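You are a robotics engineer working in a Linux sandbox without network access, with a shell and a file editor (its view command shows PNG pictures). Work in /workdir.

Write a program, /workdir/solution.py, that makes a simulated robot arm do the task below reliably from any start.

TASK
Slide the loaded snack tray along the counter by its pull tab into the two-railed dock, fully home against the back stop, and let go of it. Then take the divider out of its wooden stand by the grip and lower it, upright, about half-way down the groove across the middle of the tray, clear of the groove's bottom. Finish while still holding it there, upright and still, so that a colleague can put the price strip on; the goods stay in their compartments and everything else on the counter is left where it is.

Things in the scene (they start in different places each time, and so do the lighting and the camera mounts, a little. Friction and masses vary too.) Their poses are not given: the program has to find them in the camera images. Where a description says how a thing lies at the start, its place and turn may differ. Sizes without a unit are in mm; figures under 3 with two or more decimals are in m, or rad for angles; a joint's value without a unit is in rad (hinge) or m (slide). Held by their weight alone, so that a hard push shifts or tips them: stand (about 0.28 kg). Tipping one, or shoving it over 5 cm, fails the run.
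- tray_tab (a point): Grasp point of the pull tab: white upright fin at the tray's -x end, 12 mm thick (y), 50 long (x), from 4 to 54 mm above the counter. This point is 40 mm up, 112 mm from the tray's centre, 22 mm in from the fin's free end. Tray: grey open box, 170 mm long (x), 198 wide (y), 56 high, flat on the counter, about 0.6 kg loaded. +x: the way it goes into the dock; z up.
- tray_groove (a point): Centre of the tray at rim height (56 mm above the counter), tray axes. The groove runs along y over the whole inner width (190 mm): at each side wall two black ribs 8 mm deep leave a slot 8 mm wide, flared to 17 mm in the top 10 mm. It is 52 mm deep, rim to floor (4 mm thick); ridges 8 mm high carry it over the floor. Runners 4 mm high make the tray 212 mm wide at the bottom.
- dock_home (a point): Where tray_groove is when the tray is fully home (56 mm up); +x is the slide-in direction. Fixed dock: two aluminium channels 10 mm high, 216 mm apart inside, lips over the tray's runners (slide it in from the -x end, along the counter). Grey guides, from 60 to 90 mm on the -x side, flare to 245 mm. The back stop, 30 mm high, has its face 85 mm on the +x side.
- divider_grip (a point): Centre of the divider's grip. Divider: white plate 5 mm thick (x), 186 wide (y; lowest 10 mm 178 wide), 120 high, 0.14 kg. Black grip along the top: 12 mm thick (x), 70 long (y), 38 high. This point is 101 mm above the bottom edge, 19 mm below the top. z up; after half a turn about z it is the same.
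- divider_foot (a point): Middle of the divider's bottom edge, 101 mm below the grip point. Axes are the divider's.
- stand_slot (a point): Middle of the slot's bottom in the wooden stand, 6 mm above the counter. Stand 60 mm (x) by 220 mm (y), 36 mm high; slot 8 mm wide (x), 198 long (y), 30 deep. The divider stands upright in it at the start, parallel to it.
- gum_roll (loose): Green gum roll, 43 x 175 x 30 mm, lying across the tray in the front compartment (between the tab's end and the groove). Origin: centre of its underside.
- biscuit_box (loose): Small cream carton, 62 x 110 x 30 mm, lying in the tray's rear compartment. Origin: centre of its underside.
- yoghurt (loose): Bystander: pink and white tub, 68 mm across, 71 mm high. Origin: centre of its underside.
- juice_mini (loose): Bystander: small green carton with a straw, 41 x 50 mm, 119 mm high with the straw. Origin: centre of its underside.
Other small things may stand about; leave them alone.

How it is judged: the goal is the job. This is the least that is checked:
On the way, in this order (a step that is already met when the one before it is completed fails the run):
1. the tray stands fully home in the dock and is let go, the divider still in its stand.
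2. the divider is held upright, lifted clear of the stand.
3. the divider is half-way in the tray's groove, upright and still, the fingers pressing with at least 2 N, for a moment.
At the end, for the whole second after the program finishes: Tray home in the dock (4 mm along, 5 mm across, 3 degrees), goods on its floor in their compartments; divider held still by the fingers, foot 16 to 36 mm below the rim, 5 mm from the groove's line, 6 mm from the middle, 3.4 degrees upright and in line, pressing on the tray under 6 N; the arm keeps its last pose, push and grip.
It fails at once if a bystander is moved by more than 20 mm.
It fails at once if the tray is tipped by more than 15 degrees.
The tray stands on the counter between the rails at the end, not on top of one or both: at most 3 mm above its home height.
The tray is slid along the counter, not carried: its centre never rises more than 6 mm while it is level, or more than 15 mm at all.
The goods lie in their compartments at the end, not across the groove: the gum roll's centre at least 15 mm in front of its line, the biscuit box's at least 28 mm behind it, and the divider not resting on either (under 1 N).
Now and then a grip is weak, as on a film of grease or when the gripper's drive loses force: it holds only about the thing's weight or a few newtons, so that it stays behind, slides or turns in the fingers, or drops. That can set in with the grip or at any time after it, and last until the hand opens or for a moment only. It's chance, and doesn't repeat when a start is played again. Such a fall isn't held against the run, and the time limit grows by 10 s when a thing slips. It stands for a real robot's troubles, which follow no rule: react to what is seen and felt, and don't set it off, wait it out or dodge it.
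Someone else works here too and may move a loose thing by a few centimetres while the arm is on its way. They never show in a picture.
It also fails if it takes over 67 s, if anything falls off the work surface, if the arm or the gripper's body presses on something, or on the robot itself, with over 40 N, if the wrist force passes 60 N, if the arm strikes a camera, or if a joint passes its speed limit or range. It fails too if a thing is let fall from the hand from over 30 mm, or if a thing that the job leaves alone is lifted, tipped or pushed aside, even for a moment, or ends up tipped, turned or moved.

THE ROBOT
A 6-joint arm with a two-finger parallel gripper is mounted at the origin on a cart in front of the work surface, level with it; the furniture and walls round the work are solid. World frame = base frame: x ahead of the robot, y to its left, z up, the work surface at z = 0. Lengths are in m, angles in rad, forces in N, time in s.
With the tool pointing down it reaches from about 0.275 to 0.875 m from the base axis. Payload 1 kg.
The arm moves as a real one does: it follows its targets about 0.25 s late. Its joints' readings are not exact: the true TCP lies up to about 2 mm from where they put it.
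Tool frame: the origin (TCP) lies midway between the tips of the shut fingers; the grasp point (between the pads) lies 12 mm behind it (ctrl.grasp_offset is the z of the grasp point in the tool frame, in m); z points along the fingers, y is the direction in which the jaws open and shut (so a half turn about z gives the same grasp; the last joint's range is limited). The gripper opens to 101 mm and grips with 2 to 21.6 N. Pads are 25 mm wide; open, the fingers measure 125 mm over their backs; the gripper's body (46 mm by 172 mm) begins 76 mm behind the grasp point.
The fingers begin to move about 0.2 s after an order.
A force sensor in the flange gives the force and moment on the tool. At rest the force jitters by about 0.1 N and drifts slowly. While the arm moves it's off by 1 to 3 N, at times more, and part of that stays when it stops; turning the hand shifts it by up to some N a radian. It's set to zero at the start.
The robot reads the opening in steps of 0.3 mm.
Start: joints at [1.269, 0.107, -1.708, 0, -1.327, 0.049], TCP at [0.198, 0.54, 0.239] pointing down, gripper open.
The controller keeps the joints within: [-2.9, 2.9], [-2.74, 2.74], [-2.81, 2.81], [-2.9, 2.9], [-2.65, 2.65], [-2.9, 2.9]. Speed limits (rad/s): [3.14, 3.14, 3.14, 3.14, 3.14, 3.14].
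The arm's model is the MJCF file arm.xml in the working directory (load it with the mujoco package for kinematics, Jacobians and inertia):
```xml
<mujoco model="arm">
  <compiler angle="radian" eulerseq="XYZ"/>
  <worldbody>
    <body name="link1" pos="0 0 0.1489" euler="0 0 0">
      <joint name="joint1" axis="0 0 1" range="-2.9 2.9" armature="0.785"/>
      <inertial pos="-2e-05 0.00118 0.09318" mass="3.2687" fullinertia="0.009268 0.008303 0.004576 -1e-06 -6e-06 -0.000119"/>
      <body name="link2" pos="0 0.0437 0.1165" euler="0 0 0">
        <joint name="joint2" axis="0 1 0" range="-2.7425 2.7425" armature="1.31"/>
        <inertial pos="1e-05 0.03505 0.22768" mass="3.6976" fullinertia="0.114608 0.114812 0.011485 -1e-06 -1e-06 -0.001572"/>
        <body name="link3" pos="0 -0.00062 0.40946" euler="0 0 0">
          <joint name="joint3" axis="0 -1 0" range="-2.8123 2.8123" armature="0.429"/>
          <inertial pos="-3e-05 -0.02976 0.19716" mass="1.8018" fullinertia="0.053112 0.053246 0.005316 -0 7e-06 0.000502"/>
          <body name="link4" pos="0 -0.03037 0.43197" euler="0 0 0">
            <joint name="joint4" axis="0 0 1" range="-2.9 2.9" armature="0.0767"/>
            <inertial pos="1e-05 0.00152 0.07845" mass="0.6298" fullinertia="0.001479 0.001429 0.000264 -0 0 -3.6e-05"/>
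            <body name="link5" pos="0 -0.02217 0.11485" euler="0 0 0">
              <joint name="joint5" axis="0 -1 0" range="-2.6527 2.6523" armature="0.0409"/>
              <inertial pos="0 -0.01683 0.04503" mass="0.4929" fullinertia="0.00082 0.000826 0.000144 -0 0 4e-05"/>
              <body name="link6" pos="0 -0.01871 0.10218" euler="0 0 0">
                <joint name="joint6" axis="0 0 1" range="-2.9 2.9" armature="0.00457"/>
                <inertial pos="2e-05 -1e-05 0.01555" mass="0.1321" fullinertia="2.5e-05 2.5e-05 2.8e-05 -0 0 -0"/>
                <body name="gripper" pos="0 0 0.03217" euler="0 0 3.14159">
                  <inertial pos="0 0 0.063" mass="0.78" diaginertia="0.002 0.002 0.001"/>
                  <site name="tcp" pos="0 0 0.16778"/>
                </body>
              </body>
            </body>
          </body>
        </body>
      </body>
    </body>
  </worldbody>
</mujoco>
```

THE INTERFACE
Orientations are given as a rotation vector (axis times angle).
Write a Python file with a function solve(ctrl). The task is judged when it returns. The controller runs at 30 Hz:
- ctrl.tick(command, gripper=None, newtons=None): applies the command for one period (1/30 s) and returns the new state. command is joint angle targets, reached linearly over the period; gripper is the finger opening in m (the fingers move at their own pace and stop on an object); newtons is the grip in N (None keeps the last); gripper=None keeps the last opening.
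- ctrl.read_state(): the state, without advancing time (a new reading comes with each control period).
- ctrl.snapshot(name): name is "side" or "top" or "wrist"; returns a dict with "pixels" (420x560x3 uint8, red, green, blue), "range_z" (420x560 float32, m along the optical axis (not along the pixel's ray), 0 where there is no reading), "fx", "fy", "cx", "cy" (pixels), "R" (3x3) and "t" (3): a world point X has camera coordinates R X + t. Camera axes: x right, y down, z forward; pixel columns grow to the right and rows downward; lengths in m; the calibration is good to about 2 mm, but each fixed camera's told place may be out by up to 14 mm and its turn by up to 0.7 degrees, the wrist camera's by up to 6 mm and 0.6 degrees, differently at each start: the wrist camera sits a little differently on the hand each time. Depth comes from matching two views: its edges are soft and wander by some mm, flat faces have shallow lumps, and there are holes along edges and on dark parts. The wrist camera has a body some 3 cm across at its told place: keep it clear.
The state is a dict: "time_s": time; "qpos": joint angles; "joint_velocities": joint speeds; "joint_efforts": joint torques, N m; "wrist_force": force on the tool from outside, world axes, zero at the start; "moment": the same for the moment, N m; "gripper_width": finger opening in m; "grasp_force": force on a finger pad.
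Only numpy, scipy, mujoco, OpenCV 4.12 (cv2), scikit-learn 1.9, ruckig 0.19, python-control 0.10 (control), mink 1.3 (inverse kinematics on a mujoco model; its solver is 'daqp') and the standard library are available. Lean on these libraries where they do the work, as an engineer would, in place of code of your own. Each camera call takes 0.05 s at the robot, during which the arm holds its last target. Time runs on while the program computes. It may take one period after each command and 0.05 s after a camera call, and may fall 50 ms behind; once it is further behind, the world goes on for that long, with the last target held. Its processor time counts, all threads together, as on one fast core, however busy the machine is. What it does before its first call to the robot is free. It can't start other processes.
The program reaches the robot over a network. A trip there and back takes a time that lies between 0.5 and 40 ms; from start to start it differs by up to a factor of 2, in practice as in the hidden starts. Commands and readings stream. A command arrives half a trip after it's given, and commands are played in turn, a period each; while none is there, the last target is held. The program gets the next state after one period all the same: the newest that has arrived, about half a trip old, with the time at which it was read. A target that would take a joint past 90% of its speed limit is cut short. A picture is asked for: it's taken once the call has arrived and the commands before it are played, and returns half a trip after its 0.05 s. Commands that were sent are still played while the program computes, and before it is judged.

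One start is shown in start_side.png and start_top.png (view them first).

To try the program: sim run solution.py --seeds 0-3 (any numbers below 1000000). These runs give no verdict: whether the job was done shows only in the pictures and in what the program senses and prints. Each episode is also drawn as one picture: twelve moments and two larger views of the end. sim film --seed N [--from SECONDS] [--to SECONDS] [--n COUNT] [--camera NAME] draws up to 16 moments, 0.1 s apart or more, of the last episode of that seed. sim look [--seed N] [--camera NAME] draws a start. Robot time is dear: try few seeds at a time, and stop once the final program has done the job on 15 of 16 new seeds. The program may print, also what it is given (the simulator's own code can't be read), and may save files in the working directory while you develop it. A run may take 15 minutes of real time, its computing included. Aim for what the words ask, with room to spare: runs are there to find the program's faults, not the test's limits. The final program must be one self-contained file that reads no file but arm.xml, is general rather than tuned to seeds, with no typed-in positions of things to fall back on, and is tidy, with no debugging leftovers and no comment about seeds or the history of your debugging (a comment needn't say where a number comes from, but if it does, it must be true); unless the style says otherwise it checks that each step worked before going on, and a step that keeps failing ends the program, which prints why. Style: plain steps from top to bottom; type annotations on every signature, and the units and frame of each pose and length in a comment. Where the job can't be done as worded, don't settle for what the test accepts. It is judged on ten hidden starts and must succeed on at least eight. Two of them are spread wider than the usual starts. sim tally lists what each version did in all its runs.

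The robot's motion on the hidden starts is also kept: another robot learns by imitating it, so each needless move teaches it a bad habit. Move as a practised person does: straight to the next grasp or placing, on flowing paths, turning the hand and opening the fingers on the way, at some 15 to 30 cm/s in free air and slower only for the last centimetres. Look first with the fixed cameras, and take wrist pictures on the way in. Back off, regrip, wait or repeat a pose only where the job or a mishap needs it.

View /workdir/start_side.png

View /workdir/start_top.png

```bash
cd /workdir; ls -la; sim --help; cat arm.xml | head -5; nproc; python -V
```

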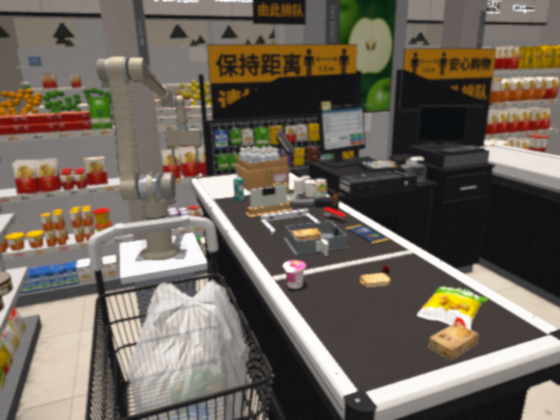

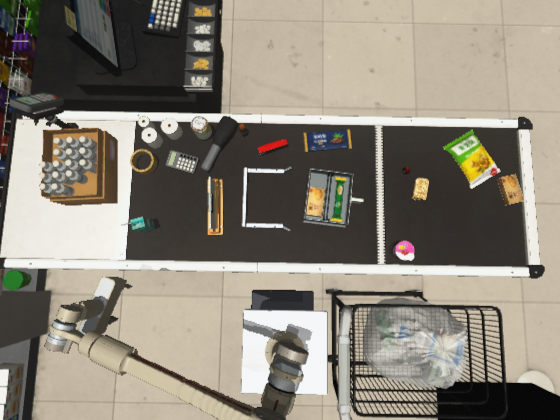

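```text
total 664
drwxr-xr-x  3 agent agent   4096 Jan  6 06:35 .
drwxr-xr-x 23 root  root    4096 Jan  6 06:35 ..
-rw-r--r--  1 agent agent   2086 Jan  1  1970 arm.xml
drwxr-xr-x  2 agent agent   4096 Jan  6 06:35 pics
-rw-r--r--  1 agent agent 352892 Jan  1  1970 start_side.png
-rw-r--r--  1 agent agent 303782 Jan  1  1970 start_top.png
usage: sim [-h] {run,look,film,tally} ...

positional arguments:
  {run,look,film,tally}

options:
  -h, --help            show this help message and exit
<mujoco model="arm">
  <compiler angle="radian" eulerseq="XYZ"/>
  <worldbody>
    <body name="link1" pos="0 0 0.1489" euler="0 0 0">
      <joint name="joint1" axis="0 0 1" range="-2.9 2.9" armature="0.785"/>
4
Python 3.13.15
```

```bash
cd /workdir; for c in run look film tally; do sim $c --help; done; ls pics; python -c "import matplotlib; print(matplotlib.__version__)"; python -c "import PIL; print(PIL.__version__)"
```

```text
usage: sim run [-h] [--seeds SEEDS] [--film] program

positional arguments:
  program

options:
  -h, --help     show this help message and exit
  --seeds SEEDS
  --film
usage: sim look [-h] [--seed SEED] [--camera CAMERA]

options:
  -h, --help       show this help message and exit
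  --seed SEED
  --camera CAMERA
usage: sim film [-h] [--seed SEED] [--from START] [--to STOP] [--n N]
                [--camera CAMERA]

options:
  -h, --help       show this help message and exit
  --seed SEED
  --from START
  --to STOP
  --n N
  --camera CAMERA
usage: sim tally [-h] [program]

positional arguments:
  program

options:
  -h, --help  show this help message and exit
3.11.2
12.3.0
```

```bash
cd /workdir; mkdir -p data; cat > cap.py <<'E'
import pickle, os, time
def solve(ctrl):
    d={n:ctrl.snapshot(n) for n in ("top","side","wrist")}
    d['state']=ctrl.read_state(); d['go']=ctrl.grasp_offset
    k=len([f for f in os.listdir('data') if f.startswith('cap')])
    f='data/cap_%d.pkl'%int(time.time()*1000)
    pickle.dump(d,open(f,'wb')); print(f,d['state'],d['go'], [x for x in dir(ctrl) if x[0]!='_'])
    for n in ("top","side","wrist"): print(n,{k:v for k,v in d[n].items() if k not in('pixels','range_z')})
E
time sim run cap.py --seeds 0-7; ls data pics
```

```text
seed 0: ran (1.54 s)
  peaks (forces smoothed over 0.04 s; joint_speed as a share of its limit): {'wrist_N': 0.52, 'joint_speed': 0.01}
  printed:
    data/cap_1799217332327.pkl {'time_s': 0.225, 'qpos': array([ 1.26904713,  0.1162808 , -1.72192763,  0.00275164, -1.32729399,
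            0.04900053]), 'joint_velocities': array([ 0.0012607 ,  0.00849786, -0.01566622,  0.00497557, -0.00160935,
            0.00014332]), 'joint_efforts': array([-1.15703301e-02, -1.64680149e+01,  1.36003528e+01, -5.98376504e-01,
           -9.36614479e-02, -8.53364023e-03]), 'wrist_force': array([-0.65683917, -0.13060645, -0.53428062]), 'moment': array([-0.02075329,  0.03925981,  0.00878163]), 'grasp_force': 0.0, 'gripper_width': 0.100734} -0.0115 ['Unreachable', 'grasp_offset', 'read_state', 'snapshot', 'tick']
    top {'fx': 383.7014107372352, 'fy': 383.7014107372352, 'cx': 279.2981114157703, 'cy': 205.18418843184386, 'R': array([[-0.00305782, -0.99999444,  0.00133197],
           [-0.98970701,  0.00283578, -0.14308039],
           [ 0.14307582, -0.00175577, -0.98971017]]), 't': array([0.0514412 , 0.54148699, 1.42353381])}
    side {'fx': 418.8693482419316, 'fy': 418.8693482419316, 'cx': 280.08544296897935, 'cy': 211.40405802608979, 'R': array([[ 0.93244252, -0.3602019 , -0.02838205],
           [-0.14073011, -0.28970724, -0.9467126 ],
           [ 0.3327852 ,  0.88674929, -0.3208266 ]]), 't': array([-0.46359501,  0.16369849,  1.61770175])}
    wrist {'fx': 447.4454721814712, 'fy': 447.4454721814712, 'cx': 279.2260615325934, 'cy': 202.25746888589663, 'R': array([[ 0.93900766, -0.34388582, -0.0026743 ],
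           [-0.32915038, -0.90096976,  0.2826898 ],
           [-0.09962247, -0.26456764, -0.95920766]]), 't': array([0.02343885, 0.51056445, 0.53785161])}
seed 1: ran (1.52 s)
  peaks (forces smoothed over 0.04 s; joint_speed as a share of its limit): {'wrist_N': 0.52, 'joint_speed': 0.01}
  printed:
    data/cap_1799217332337.pkl {'time_s': 0.2083, 'qpos': array([ 1.26902142,  0.11614357, -1.72172514,  0.00266688, -1.32723303,
            0.04896663]), 'joint_velocities': array([ 0.00311087,  0.0073706 , -0.00944467,  0.00401814, -0.00149212,
           -0.00049376]), 'joint_efforts': array([ 9.90960558e-04, -1.64523732e+01,  1.36040316e+01, -5.93434129e-01,
           -8.79172522e-02, -6.78833518e-03]), 'wrist_force': array([-0.24917998,  0.40479353, -0.16082523]), 'moment': array([0.00692675, 0.00449385, 0.00450915]), 'grasp_force': 0.0, 'gripper_width': 0.100734} -0.0115 ['Unreachable', 'grasp_offset', 'read_state', 'snapshot', 'tick']
    top {'fx': 383.7014107372352, 'fy': 383.7014107372352, 'cx': 279.2981114157703, 'cy': 205.18418843184386, 'R': array([[-1.88934221e-02, -9.99820165e-01, -1.63600530e-03],
           [-9.92471201e-01,  1.89525471e-02, -1.21002955e-01],
           [ 1.21012201e-01, -6.62471765e-04, -9.92650799e-01]]), 't': array([0.05322883, 0.49754008, 1.42564428])}
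    side {'fx': 418.8693482419316, 'fy': 418.8693482419316, 'cx': 280.08544296897935, 'cy': 211.40405802608979, 'R': array([[ 0.93495709, -0.35454353, -0.01241433],
           [-0.13425091, -0.3212048 , -0.93744556],
           [ 0.32837772,  0.87813801, -0.3479105 ]]), 't': array([-0.48001704,  0.1355426 ,  1.62075781])}
    wrist {'fx': 447.4454721814712, 'fy': 447.4454721814712, 'cx': 279.2260615325934, 'cy': 202.25746888589663, 'R': array([[ 0.93899483, -0.34392075, -0.002687  ],
           [-0.32913276, -0.90083192,  0.2831492 ],
           [-0.09980142, -0.26499126, -0.95907211]]), 't': array([0.02345473, 0.5103329 , 0.53781338])}
seed 2: ran (1.52 s)
  peaks (forces smoothed over 0.04 s; joint_speed as a share of its limit): {'wrist_N': 0.52, 'joint_speed': 0.01}
  printed:
    data/cap_1799217332283.pkl {'time_s': 0.2167, 'qpos': array([ 1.26904175,  0.11615242, -1.72180361,  0.00268523, -1.32725506,
            0.04903943]), 'joint_velocities': array([ 0.00167168,  0.00904058, -0.01432803,  0.00452284, -0.00102281,
            0.00014641]), 'joint_efforts': array([ 5.21501011e-03, -1.64503733e+01,  1.36097368e+01, -5.96901604e-01,
           -8.62951047e-02,  5.92266607e-03]), 'wrist_force': array([-0.05084364, -0.1674398 ,  0.27117679]), 'moment': array([ 0.01114471,  0.01160666, -0.00751125]), 'grasp_force': 0.0, 'gripper_width': 0.100734} -0.0115 ['Unreachable', 'grasp_offset', 'read_state', 'snapshot', 'tick']
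    top {'fx': 383.7014107372352, 'fy': 383.7014107372352, 'cx': 279.2981114157703, 'cy': 205.18418843184386, 'R': array([[-0.03043181, -0.99949567, -0.0090721 ],
           [-0.98917715,  0.03141853, -0.14332289],
           [ 0.14353564,  0.00461234, -0.9896344 ]]), 't': array([0.0566985 , 0.5279859 , 1.45213016])}
    side {'fx': 418.8693482419316, 'fy': 418.8693482419316, 'cx': 280.08544296897935, 'cy': 211.40405802608979, 'R': array([[ 0.93645779, -0.35048569, -0.01437309],
           [-0.12300864, -0.28974055, -0.94916768],
           [ 0.32850523,  0.89062348, -0.31444257]]), 't': array([-0.47921093,  0.19061262,  1.61380759])}
    wrist {'fx': 447.4454721814712, 'fy': 447.4454721814712, 'cx': 279.2260615325934, 'cy': 202.25746888589663, 'R': array([[ 0.93899706, -0.34391478, -0.0026722 ],
           [-0.3291512 , -0.90088634,  0.28295456],
           [-0.0997196 , -0.26481394, -0.95912959]]), 't': array([0.02344912, 0.51042876, 0.53782896])}
seed 3: ran (1.53 s)
  peaks (forces smoothed over 0.04 s; joint_speed as a share of its limit): {'wrist_N': 0.52, 'joint_speed': 0.01}
  printed:
    data/cap_1799217332248.pkl {'time_s': 0.225, 'qpos': array([ 1.26906069,  0.11630057, -1.72190818,  0.00269813, -1.32724259,
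            0.04899909]), 'joint_velocities': array([-0.00086453,  0.01271859, -0.01283548,  0.0050059 , -0.00466335,
           -0.00337326]), 'joint_efforts': array([ 2.61712295e-03, -1.64610089e+01,  1.36094280e+01, -6.04955188e-01,
           -8.25991151e-02,  1.38547306e-03]), 'wrist_force': array([-0.95781721, -0.47675882, -1.0998757 ]), 'moment': array([-0.00776445,  0.01693026, -0.00372989]), 'grasp_force': 0.0, 'gripper_width': 0.100734} -0.0115 ['Unreachable', 'grasp_offset', 'read_state', 'snapshot', 'tick']
    top {'fx': 383.7014107372352, 'fy': 383.7014107372352, 'cx': 279.2981114157703, 'cy': 205.18418843184386, 'R': array([[-1.21027382e-02, -9.99926571e-01,  6.13013846e-04],
           [-9.91753910e-01,  1.19255926e-02, -1.27600796e-01],
           [ 1.27584116e-01, -2.15227791e-03, -9.91825419e-01]]), 't': array([0.0365221 , 0.51899463, 1.45216312])}
    side {'fx': 418.8693482419316, 'fy': 418.8693482419316, 'cx': 280.08544296897935, 'cy': 211.40405802608979, 'R': array([[ 0.93605799, -0.35034522,  0.0324602 ],
           [-0.0903763 , -0.32857508, -0.94014389],
           [ 0.34004053,  0.87709557, -0.33922823]]), 't': array([-0.4864584 ,  0.1224142 ,  1.61749962])}
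    wrist {'fx': 447.4454721814712, 'fy': 447.4454721814712, 'cx': 279.2260615325934, 'cy': 202.25746888589663, 'R': array([[ 0.93900004, -0.3439067 , -0.00266512],
           [-0.32916041, -0.90092854,  0.28280947],
           [-0.09966115, -0.26468085, -0.9591724 ]]), 't': array([0.02343725, 0.51050667, 0.53783917])}
seed 4: ran (1.52 s)
  peaks (forces smoothed over 0.04 s; joint_speed as a share of its limit): {'wrist_N': 0.52, 'joint_speed': 0.01}
  printed:
    data/cap_1799217337350.pkl {'time_s': 0.2083, 'qpos': array([ 1.26899689,  0.11613003, -1.7217365 ,  0.00265707, -1.3272537 ,
            0.04901157]), 'joint_velocities': array([-0.0006921 ,  0.00813581, -0.00908751,  0.00372282, -0.00188237,
           -0.00121446]), 'joint_efforts': array([-5.51741544e-03, -1.64550091e+01,  1.36108415e+01, -6.07385705e-01,
           -8.44428285e-02,  2.84921913e-03]), 'wrist_force': array([0.77598052, 0.14833199, 0.67836143]), 'moment': array([ 0.00246499, -0.02731866,  0.01115368]), 'grasp_force': 0.0, 'gripper_width': 0.100734} -0.0115 ['Unreachable', 'grasp_offset', 'read_state', 'snapshot', 'tick']
    top {'fx': 383.7014107372352, 'fy': 383.7014107372352, 'cx': 279.2981114157703, 'cy': 205.18418843184386, 'R': array([[-0.03793259, -0.99927727,  0.00246238],
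           [-0.98873245,  0.037175  , -0.14500399],
           [ 0.14480765, -0.00793501, -0.98942801]]), 't': array([0.05050315, 0.53382948, 1.40614173])}
    side {'fx': 418.8693482419316, 'fy': 418.8693482419316, 'cx': 280.08544296897935, 'cy': 211.40405802608979, 'R': array([[ 0.93606689, -0.35146177,  0.01591873],
           [-0.10114591, -0.31217216, -0.94462588],
           [ 0.33696927,  0.88262289, -0.32776294]]), 't': array([-0.48448326,  0.15575041,  1.61986129])}
    wrist {'fx': 447.4454721814712, 'fy': 447.4454721814712, 'cx': 279.2260615325934, 'cy': 202.25746888589663, 'R': array([[ 0.93899706, -0.34391478, -0.0026722 ],
           [-0.3291512 , -0.90088634,  0.28295456],
           [-0.0997196 , -0.26481394, -0.95912959]]), 't': array([0.02344085, 0.51043534, 0.53782904])}
seed 5: ran (1.52 s)
  peaks (forces smoothed over 0.04 s; joint_speed as a share of its limit): {'wrist_N': 0.52, 'joint_speed': 0.01}
  printed:
    data/cap_1799217337273.pkl {'time_s': 0.2083, 'qpos': array([ 1.26902884,  0.11614024, -1.72171156,  0.00267407, -1.3272414 ,
            0.04899357]), 'joint_velocities': array([ 0.00088767,  0.01026905, -0.00945371,  0.00514537, -0.00101386,
           -0.00044585]), 'joint_efforts': array([-3.29796779e-03, -1.64541287e+01,  1.36119351e+01, -6.06590321e-01,
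           -9.64342959e-02, -2.60123806e-03]), 'wrist_force': array([-0.00122728, -0.79949066,  0.88699466]), 'moment': array([-0.03153297, -0.00219142,  0.02077836]), 'grasp_force': 0.0, 'gripper_width': 0.100734} -0.0115 ['Unreachable', 'grasp_offset', 'read_state', 'snapshot', 'tick']
    top {'fx': 383.7014107372352, 'fy': 383.7014107372352, 'cx': 279.2981114157703, 'cy': 205.18418843184386, 'R': array([[-2.51064410e-02, -9.99684363e-01,  9.17215831e-04],
           [-9.88082186e-01,  2.46756571e-02, -1.51936520e-01],
           [ 1.51865930e-01, -4.72086990e-03, -9.88389828e-01]]), 't': array([0.0467332 , 0.5264755 , 1.43766128])}
    side {'fx': 418.8693482419316, 'fy': 418.8693482419316, 'cx': 280.08544296897935, 'cy': 211.40405802608979, 'R': array([[ 0.9418027 , -0.335588  , -0.01970732],
           [-0.12499267, -0.2951563 , -0.94723787],
           [ 0.31206492,  0.89457445, -0.31992504]]), 't': array([-0.4552438 ,  0.17163567,  1.63067729])}
    wrist {'fx': 447.4454721814712, 'fy': 447.4454721814712, 'cx': 279.2260615325934, 'cy': 202.25746888589663, 'R': array([[ 0.93899706, -0.34391478, -0.0026722 ],
           [-0.3291512 , -0.90088634,  0.28295456],
           [-0.0997196 , -0.26481394, -0.95912959]]), 't': array([0.02344836, 0.51042912, 0.53782671])}
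seed 6: ran (1.52 s)
  peaks (forces smoothed over 0.04 s; joint_speed as a share of its limit): {'wrist_N': 0.52, 'joint_speed': 0.01}
  printed:
    data/cap_1799217337362.pkl {'time_s': 0.2167, 'qpos': array([ 1.26904096,  0.11618082, -1.72181896,  0.00272819, -1.32727158,
            0.04902191]), 'joint_velocities': array([ 0.00178177,  0.01050121, -0.01490995,  0.00580029, -0.00201478,
           -0.00144144]), 'joint_efforts': array([-1.50825966e-03, -1.64605707e+01,  1.36031158e+01, -6.00509783e-01,
           -8.64068729e-02,  6.77422644e-03]), 'wrist_force': array([-0.9622013 , -0.35440495,  1.20822901]), 'moment': array([-0.01993248,  0.02287326, -0.03078989]), 'grasp_force': 0.0, 'gripper_width': 0.100734} -0.0115 ['Unreachable', 'grasp_offset', 'read_state', 'snapshot', 'tick']
    top {'fx': 383.7014107372352, 'fy': 383.7014107372352, 'cx': 279.2981114157703, 'cy': 205.18418843184386, 'R': array([[ 2.68436306e-02, -9.99634802e-01,  3.11164571e-03],
           [-9.89823458e-01, -2.70150584e-02, -1.39712948e-01],
           [ 1.39745986e-01,  6.70422849e-04, -9.90187159e-01]]), 't': array([0.01083942, 0.51542333, 1.44978739])}
    side {'fx': 418.8693482419316, 'fy': 418.8693482419316, 'cx': 280.08544296897935, 'cy': 211.40405802608979, 'R': array([[ 0.93596498, -0.35192946,  0.0107341 ],
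           [-0.10660875, -0.3123205 , -0.94397589],
           [ 0.3355654 ,  0.88238402, -0.32983981]]), 't': array([-0.47535468,  0.15910923,  1.62515831])}
    wrist {'fx': 447.4454721814712, 'fy': 447.4454721814712, 'cx': 279.2260615325934, 'cy': 202.25746888589663, 'R': array([[ 0.93899706, -0.34391478, -0.0026722 ],
           [-0.3291512 , -0.90088634,  0.28295456],
           [-0.0997196 , -0.26481394, -0.95912959]]), 't': array([0.02344255, 0.5104339 , 0.53782807])}
seed 7: ran (1.52 s)
  peaks (forces smoothed over 0.04 s; joint_speed as a share of its limit): {'wrist_N': 0.52, 'joint_speed': 0.01}
  printed:
    data/cap_1799217337668.pkl {'time_s': 0.2167, 'qpos': array([ 1.2690551 ,  0.11620554, -1.72181708,  0.00271383, -1.32727046,
            0.04900441]), 'joint_velocities': array([ 0.00020674,  0.00935189, -0.01272136,  0.00232647, -0.00172705,
            0.00125889]), 'joint_efforts': array([ 2.35041531e-03, -1.64508344e+01,  1.36070821e+01, -6.00951080e-01,
           -8.20733914e-02,  5.92385950e-03]), 'wrist_force': array([-0.67336575,  1.27984521, -0.13752582]), 'moment': array([0.02912586, 0.02663658, 0.00416875]), 'grasp_force': 0.0, 'gripper_width': 0.100734} -0.0115 ['Unreachable', 'grasp_offset', 'read_state', 'snapshot', 'tick']
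    top {'fx': 383.7014107372352, 'fy': 383.7014107372352, 'cx': 279.2981114157703, 'cy': 205.18418843184386, 'R': array([[-0.01215607, -0.99965225,  0.02340115],
           [-0.99076227,  0.00888024, -0.13531914],
           [ 0.13506427, -0.02482993, -0.99052568]]), 't': array([0.0188246 , 0.51767281, 1.41807511])}
    side {'fx': 418.8693482419316, 'fy': 418.8693482419316, 'cx': 280.08544296897935, 'cy': 211.40405802608979, 'R': array([[ 0.94121488, -0.33722795,  0.01979547],
           [-0.08789711, -0.30106268, -0.94954482],
           [ 0.32617273,  0.89198575, -0.31300604]]), 't': array([-0.46374394,  0.14709465,  1.63289133])}
    wrist {'fx': 447.4454721814712, 'fy': 447.4454721814712, 'cx': 279.2260615325934, 'cy': 202.25746888589663, 'R': array([[ 0.93900004, -0.3439067 , -0.00266512],
           [-0.32916041, -0.90092854,  0.28280947],
           [-0.09966115, -0.26468085, -0.9591724 ]]), 't': array([0.02343513, 0.51050907, 0.53784591])}
8 run
data:
cap_1799217332248.pkl
cap_1799217332283.pkl
cap_1799217332327.pkl
cap_1799217332337.pkl
cap_1799217337273.pkl
cap_1799217337350.pkl
cap_1799217337362.pkl
cap_1799217337668.pkl

pics:

real	0m11.322s
user	0m0.023s
sys	0m0.004s
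```

```bash
cd /workdir; mv data/cap_1799217332327.pkl data/s0.pkl; mv data/cap_1799217332337.pkl data/s1.pkl; mv data/cap_1799217332283.pkl data/s2.pkl; mv data/cap_1799217332248.pkl data/s3.pkl; mv data/cap_1799217337350.pkl data/s4.pkl; mv data/cap_1799217337273.pkl data/s5.pkl; mv data/cap_1799217337362.pkl data/s6.pkl; mv data/cap_1799217337668.pkl data/s7.pkl
cat > v.py <<'E'
import pickle,numpy as np,cv2
import matplotlib; matplotlib.use('Agg'); import matplotlib.pyplot as plt
def cloud(s):
    v,u=np.mgrid[:420,:560]; z=s['range_z']
    P=np.stack([(u-s['cx'])/s['fx']*z,(v-s['cy'])/s['fy']*z,z],-1)
    W=(P-s['t'])@s['R']; W[z==0]=np.nan; return W
if __name__=='__main__':
  fig,ax=plt.subplots(4,2,figsize=(18,16))
  for i in range(8):
    d=pickle.load(open(f'data/s{i}.pkl','rb')); s=d['top']
    ax.flat[i].imshow(s['pixels'][100:290,100:460],interpolation='nearest')
  plt.tight_layout();plt.savefig('a.png',dpi=90)
  fig,ax=plt.subplots(4,2,figsize=(18,16))
  for i in range(8):
    d=pickle.load(open(f'data/s{i}.pkl','rb')); s=d['top']
    ax.flat[i].imshow(cloud(s)[100:290,100:460,2],vmin=-.02,vmax=.13,cmap='turbo',interpolation='nearest')
    print(-s['R'].T@s['t'], -d['side']['R'].T@d['side']['t'])
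  plt.tight_layout();plt.savefig('b.png',dpi=90)
E
python v.py
```

View /workdir/a.png

View /workdir/b.png

```text
[0.33239751 0.05240478 1.48629354] [-0.08303419 -1.55405904  0.6608194 ]
[0.32227952 0.04473406 1.47545783] [-0.0652287  -1.54989904  0.68498337]
[0.31556459 0.03338365 1.5132648 ] [-0.05793642 -1.55002331  0.68148539]
[0.32988402 0.03345556 1.50649404] [-0.08359882 -1.54890787  0.67957904]
[0.32611017 0.04177929 1.46855905] [-0.07658122 -1.55138306  0.68576873]
[0.3030426  0.04051433 1.50091777] [-0.05867415 -1.56087725  0.67530266]
[0.30728516 0.02378768 1.50753844] [-0.08346914 -1.55161197  0.69133969]
[0.32158824 0.0494317  1.47425033] [-0.08319273 -1.5686185   0.65995783]
```

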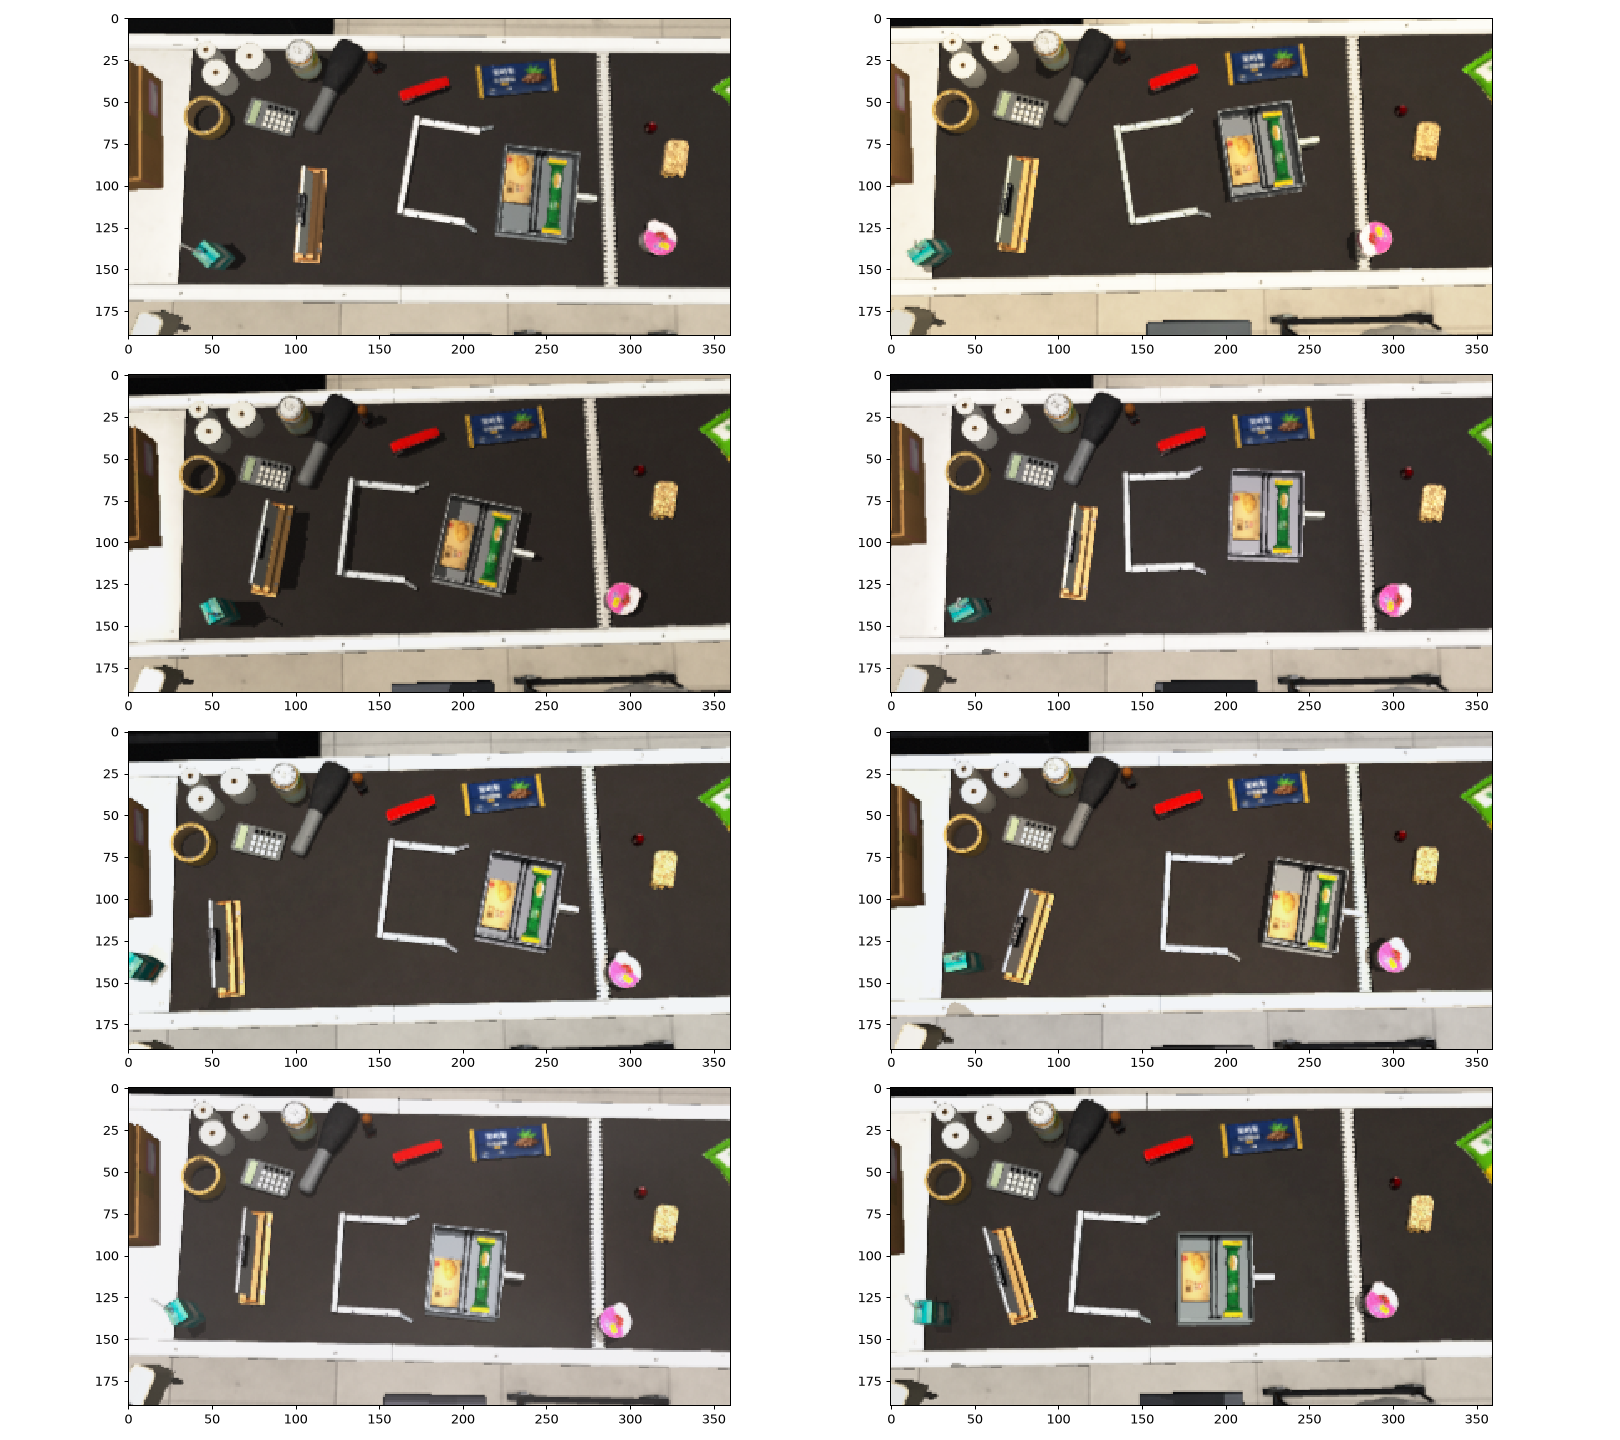

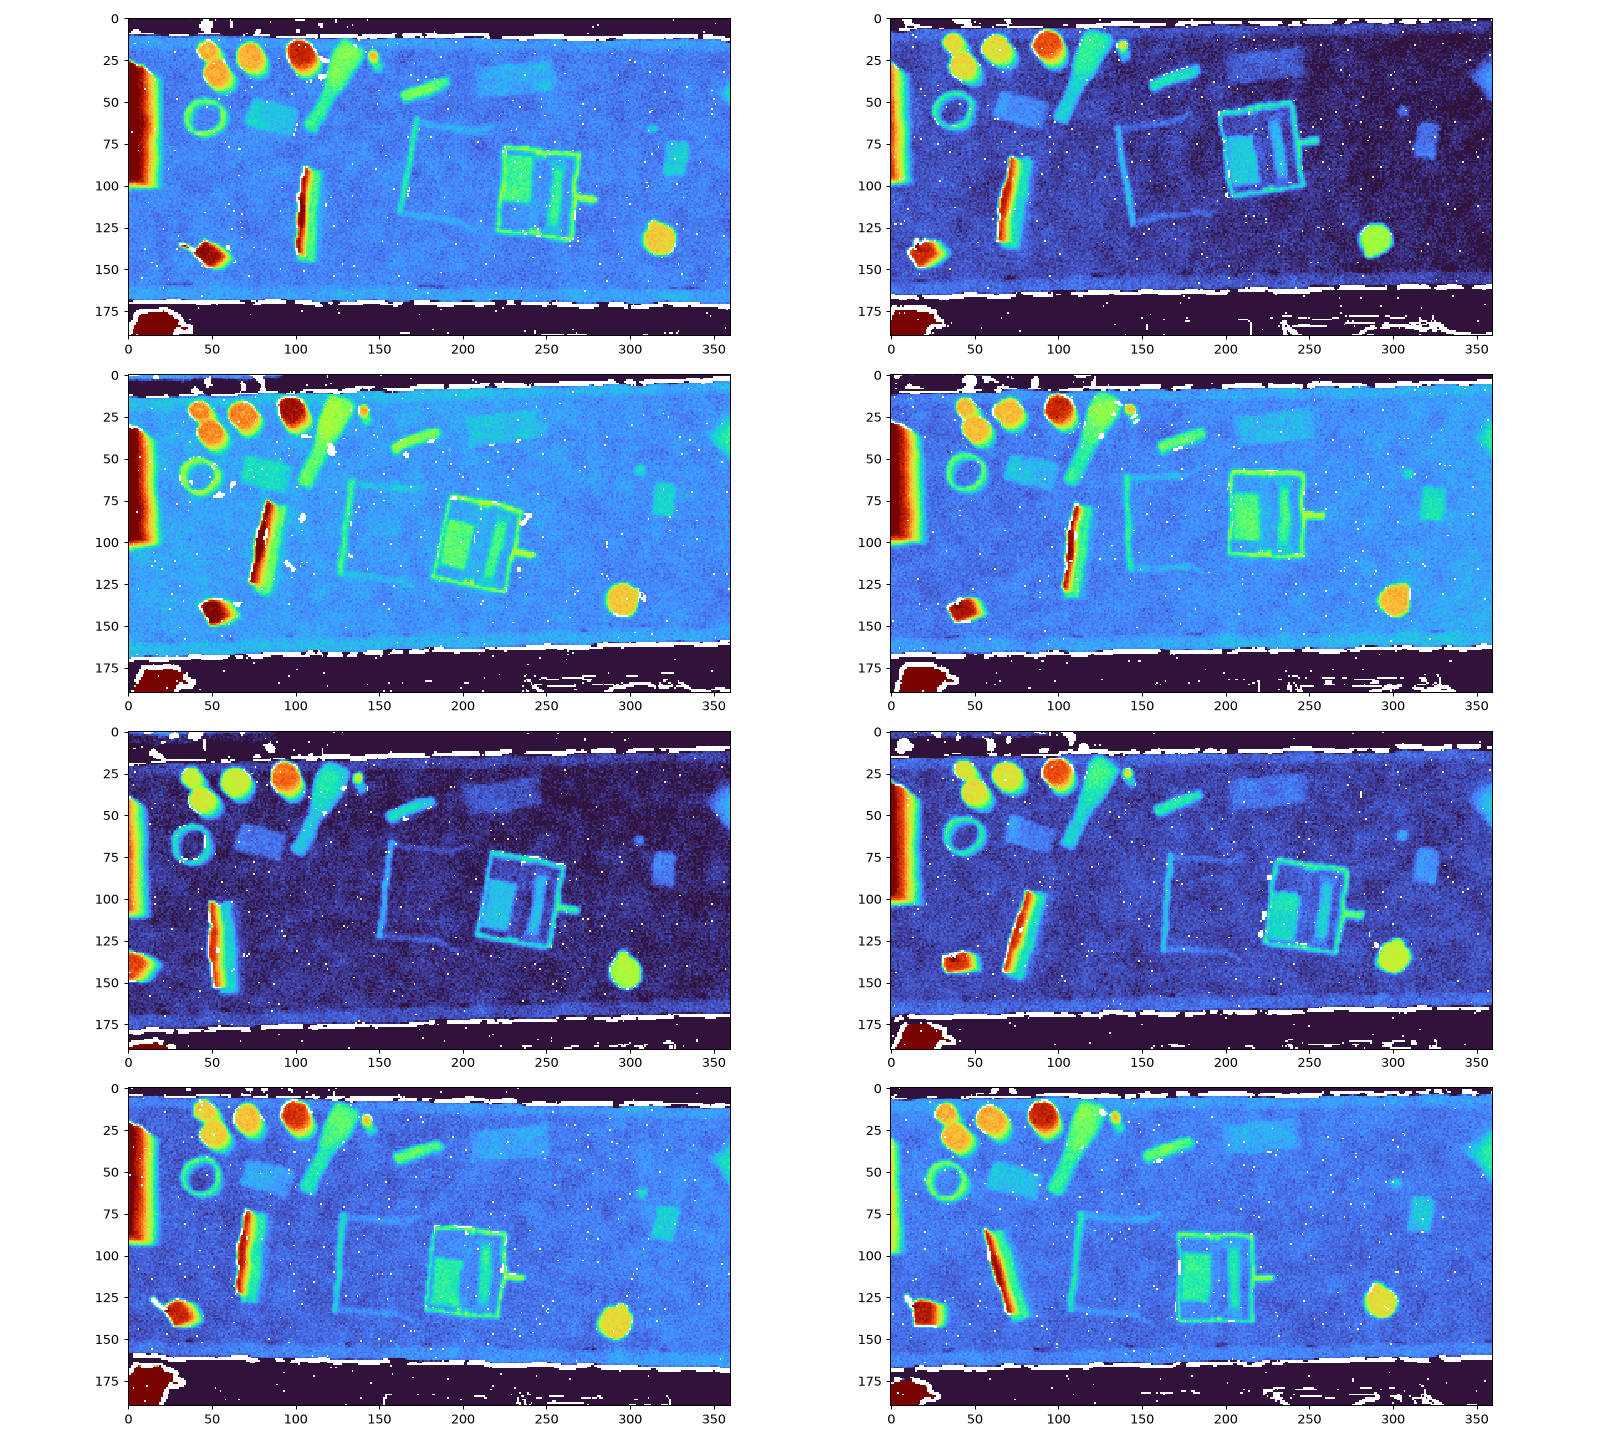

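```bash
cd /workdir; cat > k.py <<'E'
import mujoco,numpy as np,pickle
from v import *
m=mujoco.MjModel.from_xml_path('arm.xml');D=mujoco.MjData(m)
def fk(q):
    D.qpos[:]=q;mujoco.mj_kinematics(m,D);return D.site_xpos[0].copy(),D.site_xmat[0].reshape(3,3).copy()
if __name__=='__main__':
  np.set_printoptions(precision=4,suppress=True)
  for i in range(3):
    d=pickle.load(open(f'data/s{i}.pkl','rb'));p,R=fk(d['state']['qpos']);s=d['wrist']
    print(p,R,'cam in tool',R.T@(-s['R'].T@s['t']-p),R.T@s['R'].T,sep='\n')
  print(fk([1.269, 0.107, -1.708, 0, -1.327, 0.049]))
  fig,ax=plt.subplots(2,2,figsize=(16,12))
  ax[0,0].imshow(s['pixels']);ax[0,1].imshow(s['range_z'],vmax=.6)
  s=d['side'];ax[1,0].imshow(s['pixels'][130:320,180:420]);ax[1,1].imshow(cloud(s)[130:320,180:420,2],vmin=-.02,vmax=.13,cmap='turbo')
  plt.tight_layout();plt.savefig('a.png',dpi=90)
E
python k.py
```

View /workdir/a.png

```text
[0.1948 0.5339 0.2255]
[[ 0.3441  0.9389 -0.0097]
 [ 0.9386 -0.3443 -0.022 ]
 [-0.024  -0.0015 -0.9997]]
cam in tool
[ 0.0699 -0.022  -0.1479]
[[ 0.0004 -0.9657 -0.2596]
 [ 1.      0.0007 -0.001 ]
 [ 0.0012 -0.2596  0.9657]]
[0.1949 0.534  0.2256]
[[ 0.3441  0.9389 -0.0095]
 [ 0.9386 -0.3442 -0.0217]
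 [-0.0236 -0.0014 -0.9997]]
cam in tool
[ 0.0699 -0.0221 -0.1474]
[[ 0.0004 -0.9655 -0.2604]
 [ 1.      0.0007 -0.0011]
 [ 0.0013 -0.2604  0.9655]]
[0.1949 0.5339 0.2256]
[[ 0.3442  0.9389 -0.0095]
 [ 0.9386 -0.3443 -0.0218]
 [-0.0237 -0.0014 -0.9997]]
cam in tool
[ 0.0699 -0.0221 -0.1476]
[[ 0.0004 -0.9656 -0.2601]
 [ 1.      0.0007 -0.0011]
 [ 0.0012 -0.2601  0.9656]]
(array([0.1976, 0.5399, 0.2382]), array([[ 0.3436,  0.9391, -0.0001],
       [ 0.9391, -0.3436, -0.0004],
       [-0.0004,  0.    , -1.    ]]))
```

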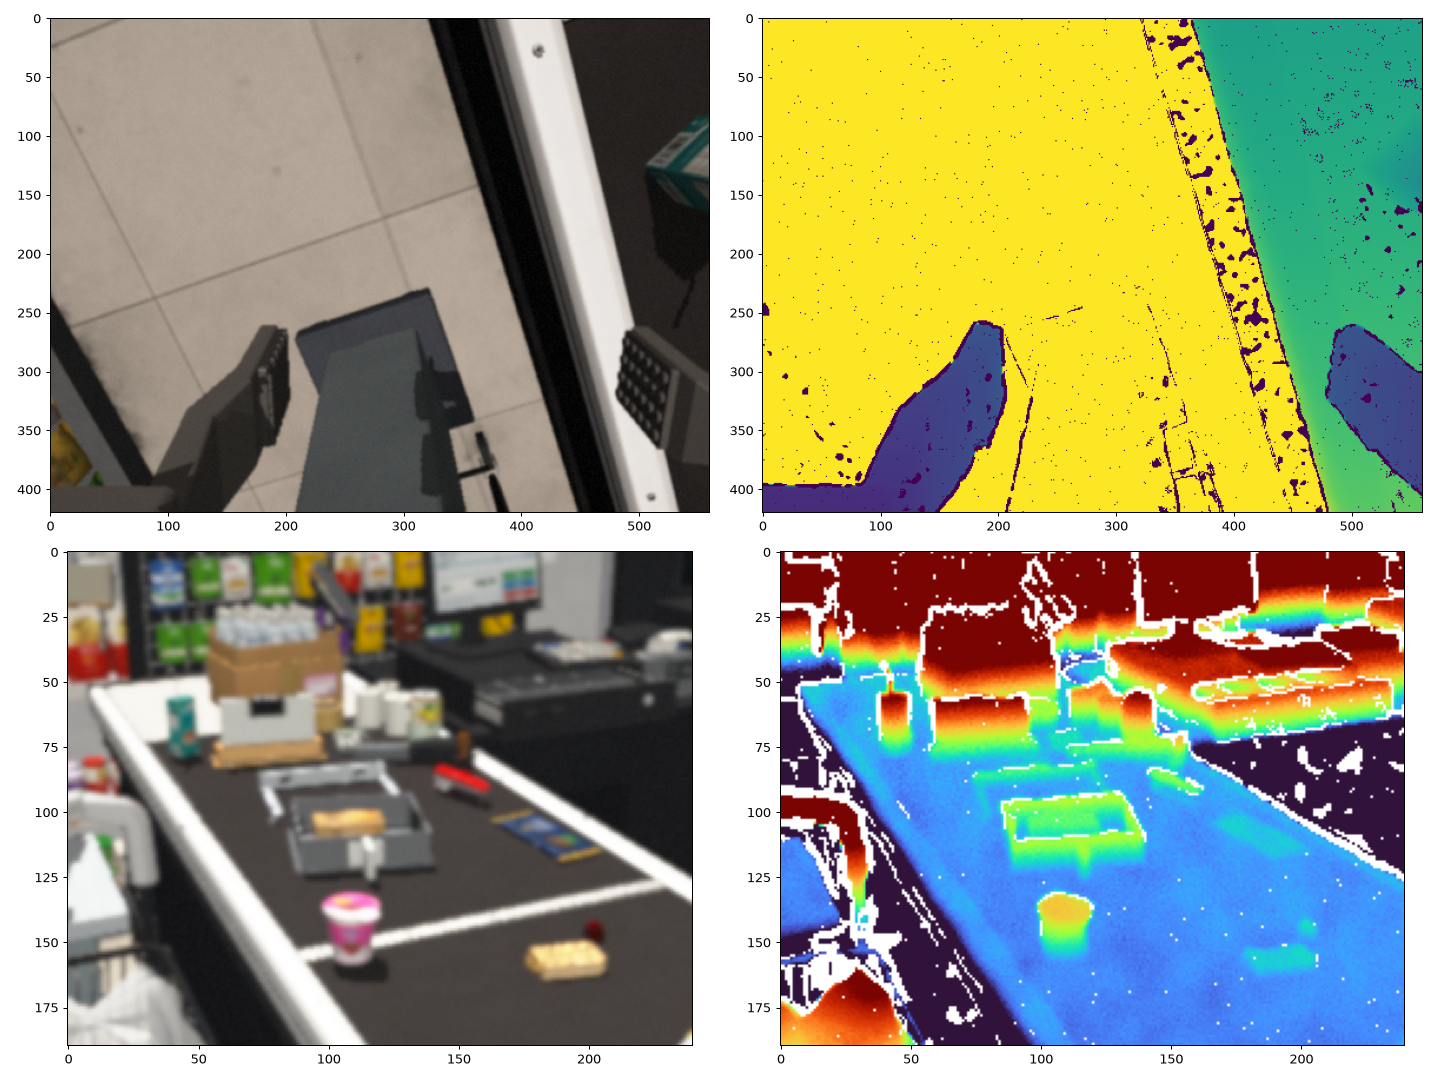

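```bash
cd /workdir; cat > top.py <<'E'
import numpy as np,cv2,pickle,time
from scipy.spatial.transform import Rotation as Rot
cv2.setNumThreads(1)
def cloud(s,step=1):
    v,u=np.mgrid[:420:step,:560:step]; z=s['range_z'][::step,::step]
    P=np.stack([(u-s['cx'])/s['fx']*z,(v-s['cy'])/s['fy']*z,z],-1)
    return ((P-s['t'])@s['R'])[z>0], s['pixels'][::step,::step][z>0]
def level(s):
    P,_=cloud(s,3); r=np.hypot(P[:,0],P[:,1])
    P=P[(abs(P[:,2])<.04)&(r<1)&(P[:,0]>.25)]
    A=np.c_[P[:,:2],np.ones(len(P))]; c=np.array([0,0,np.median(P[:,2])])
    for tol in (.015,.008,.005,.005):
        k=abs(A@c-P[:,2])<tol; c=np.linalg.lstsq(A[k],P[k,2],rcond=None)[0]
    eye=-s['R'].T@s['t']; Q=Rot.from_rotvec([-c[1],c[0],0]).as_matrix()
    e2=eye-[0,0,c@[eye[0],eye[1],1]]
    R=s['R']@Q.T
    return {**s,'R':R,'t':-R@e2},c
CELL=.005; X0,Y0=.2,-.8; NX,NY=150,320
def maps(s):
    P,C=cloud(s)
    i=np.round((P[:,0]-X0)/CELL).astype(int); j=np.round((P[:,1]-Y0)/CELL).astype(int)
    k=(i>=0)&(i<NX)&(j>=0)&(j<NY)&(P[:,2]>-.02)
    H=np.zeros((NX,NY),np.float32); B=H.copy()
    o=np.argsort(P[k,2]); i,j=i[k][o],j[k][o]
    H[i,j]=P[k,2][o]; B[i,j]=C[k][o].min(1)/255
    return H,B
def tmpl(boxes,yaw,half):
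    n=int(half/CELL); g=np.arange(-n,n+1)*CELL; X,Y=np.meshgrid(g,g,indexing='ij')
    x=np.cos(yaw)*X+np.sin(yaw)*Y; y=-np.sin(yaw)*X+np.cos(yaw)*Y
    T=np.zeros_like(x)
    for x0,x1,y0,y1,h in boxes:
        w=np.clip(np.minimum(x-x0,x1-x)/CELL+.7,0,1)*np.clip(np.minimum(y-y0,y1-y)/CELL+.7,0,1)
        T=np.maximum(T,w*h)
    return T.astype(np.float32)
TRAY=[(-.085,.085,-.099,-.095,.05),(-.085,.085,.095,.099,.05),(-.085,-.081,-.099,.099,.05),(.081,.085,-.099,.099,.05),(-.134,-.085,-.006,.006,.05),(.015,.075,-.055,.055,.03),(-.062,-.025,-.085,.085,.025)]
DOCK=[(.085,.095,-.115,.115,1),(-.06,.09,.103,.115,1),(-.06,.09,-.115,-.103,1),(-.09,-.06,.113,.12,.5),(-.09,-.06,-.12,-.113,.5)]
DIV=[(-.03,.03,-.11,.11,.036),(-.004,.004,-.093,.093,.12)]
def find(M,boxes,half,span):
    best=[]
    for yaw in np.radians(np.arange(0,span,5)):
        r=cv2.matchTemplate(M,tmpl(boxes,yaw,half),cv2.TM_CCOEFF_NORMED)
        _,v,_,(j,i)=cv2.minMaxLoc(r); n=int(half/CELL)
        best.append((v,X0+(i+n)*CELL,Y0+(j+n)*CELL,yaw))
    return max(best)
def scene(s):
    s,c=level(s);H,B=maps(s)
    return s,H,B,find(np.clip(H,0,.06),TRAY,.14,360),find(B*((H>.002)&(H<.04)),DOCK,.15,360),find(np.clip(H,0,.13),DIV,.12,180)
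if __name__=='__main__':
  import matplotlib.pyplot as plt
  fig,ax=plt.subplots(4,2,figsize=(18,16))
  for i in range(8):
    s=pickle.load(open(f'data/s{i}.pkl','rb'))['top'];t=time.time()
    s,H,B,*r=scene(s);print(time.time()-t,np.round(r,3).tolist(),level(s)[1].round(4))
    ax.flat[i].imshow(H if i%2 else B*((H>.002)&(H<.04)),vmax=.13 if i%2 else 1)
    for v,x,y,a in r: ax.flat[i].arrow((y-Y0)/CELL,(x-X0)/CELL,10*np.sin(a),10*np.cos(a),color='r',width=.5)
  plt.tight_layout();plt.savefig('a.png',dpi=80)
E
python top.py
```

View /workdir/a.png

```text
0.1396026611328125 [[0.647, 0.55, -0.2, 1.396], [0.806, 0.6, 0.005, 1.396], [0.778, 0.5, 0.32, 1.484]] [-0.  0.  0.]
0.12908172607421875 [[0.7, 0.605, -0.135, 1.745], [0.796, 0.57, 0.095, 1.745], [0.751, 0.485, 0.43, 1.396]] [-0.0001  0.0001  0.0001]
0.12688136100769043 [[0.772, 0.54, -0.08, 1.309], [0.769, 0.58, 0.135, 1.396], [0.744, 0.545, 0.4, 1.396]] [ 0.0001  0.0001 -0.    ]
0.12541890144348145 [[0.759, 0.605, -0.135, 1.571], [0.777, 0.6, 0.1, 1.571], [0.733, 0.52, 0.305, 1.484]] [-0.0001 -0.0001  0.0001]
0.12548518180847168 [[0.725, 0.555, -0.185, 1.309], [0.772, 0.585, 0.035, 1.396], [0.719, 0.47, 0.485, 1.571]] [-0.0001 -0.      0.0001]
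0.12390375137329102 [[0.691, 0.53, -0.235, 1.396], [0.818, 0.545, 0.0, 1.484], [0.681, 0.49, 0.41, 1.309]] [-0.0001 -0.      0.    ]
0.12489533424377441 [[0.674, 0.495, -0.055, 1.484], [0.667, 0.51, 0.155, 1.571], [0.72, 0.525, 0.44, 1.484]] [-0.  0.  0.]
0.1253054141998291 [[0.815, 0.475, -0.045, 1.571], [0.821, 0.51, 0.185, 1.484], [0.759, 0.49, 0.425, 1.833]] [ 0.0004  0.     -0.0001]
```

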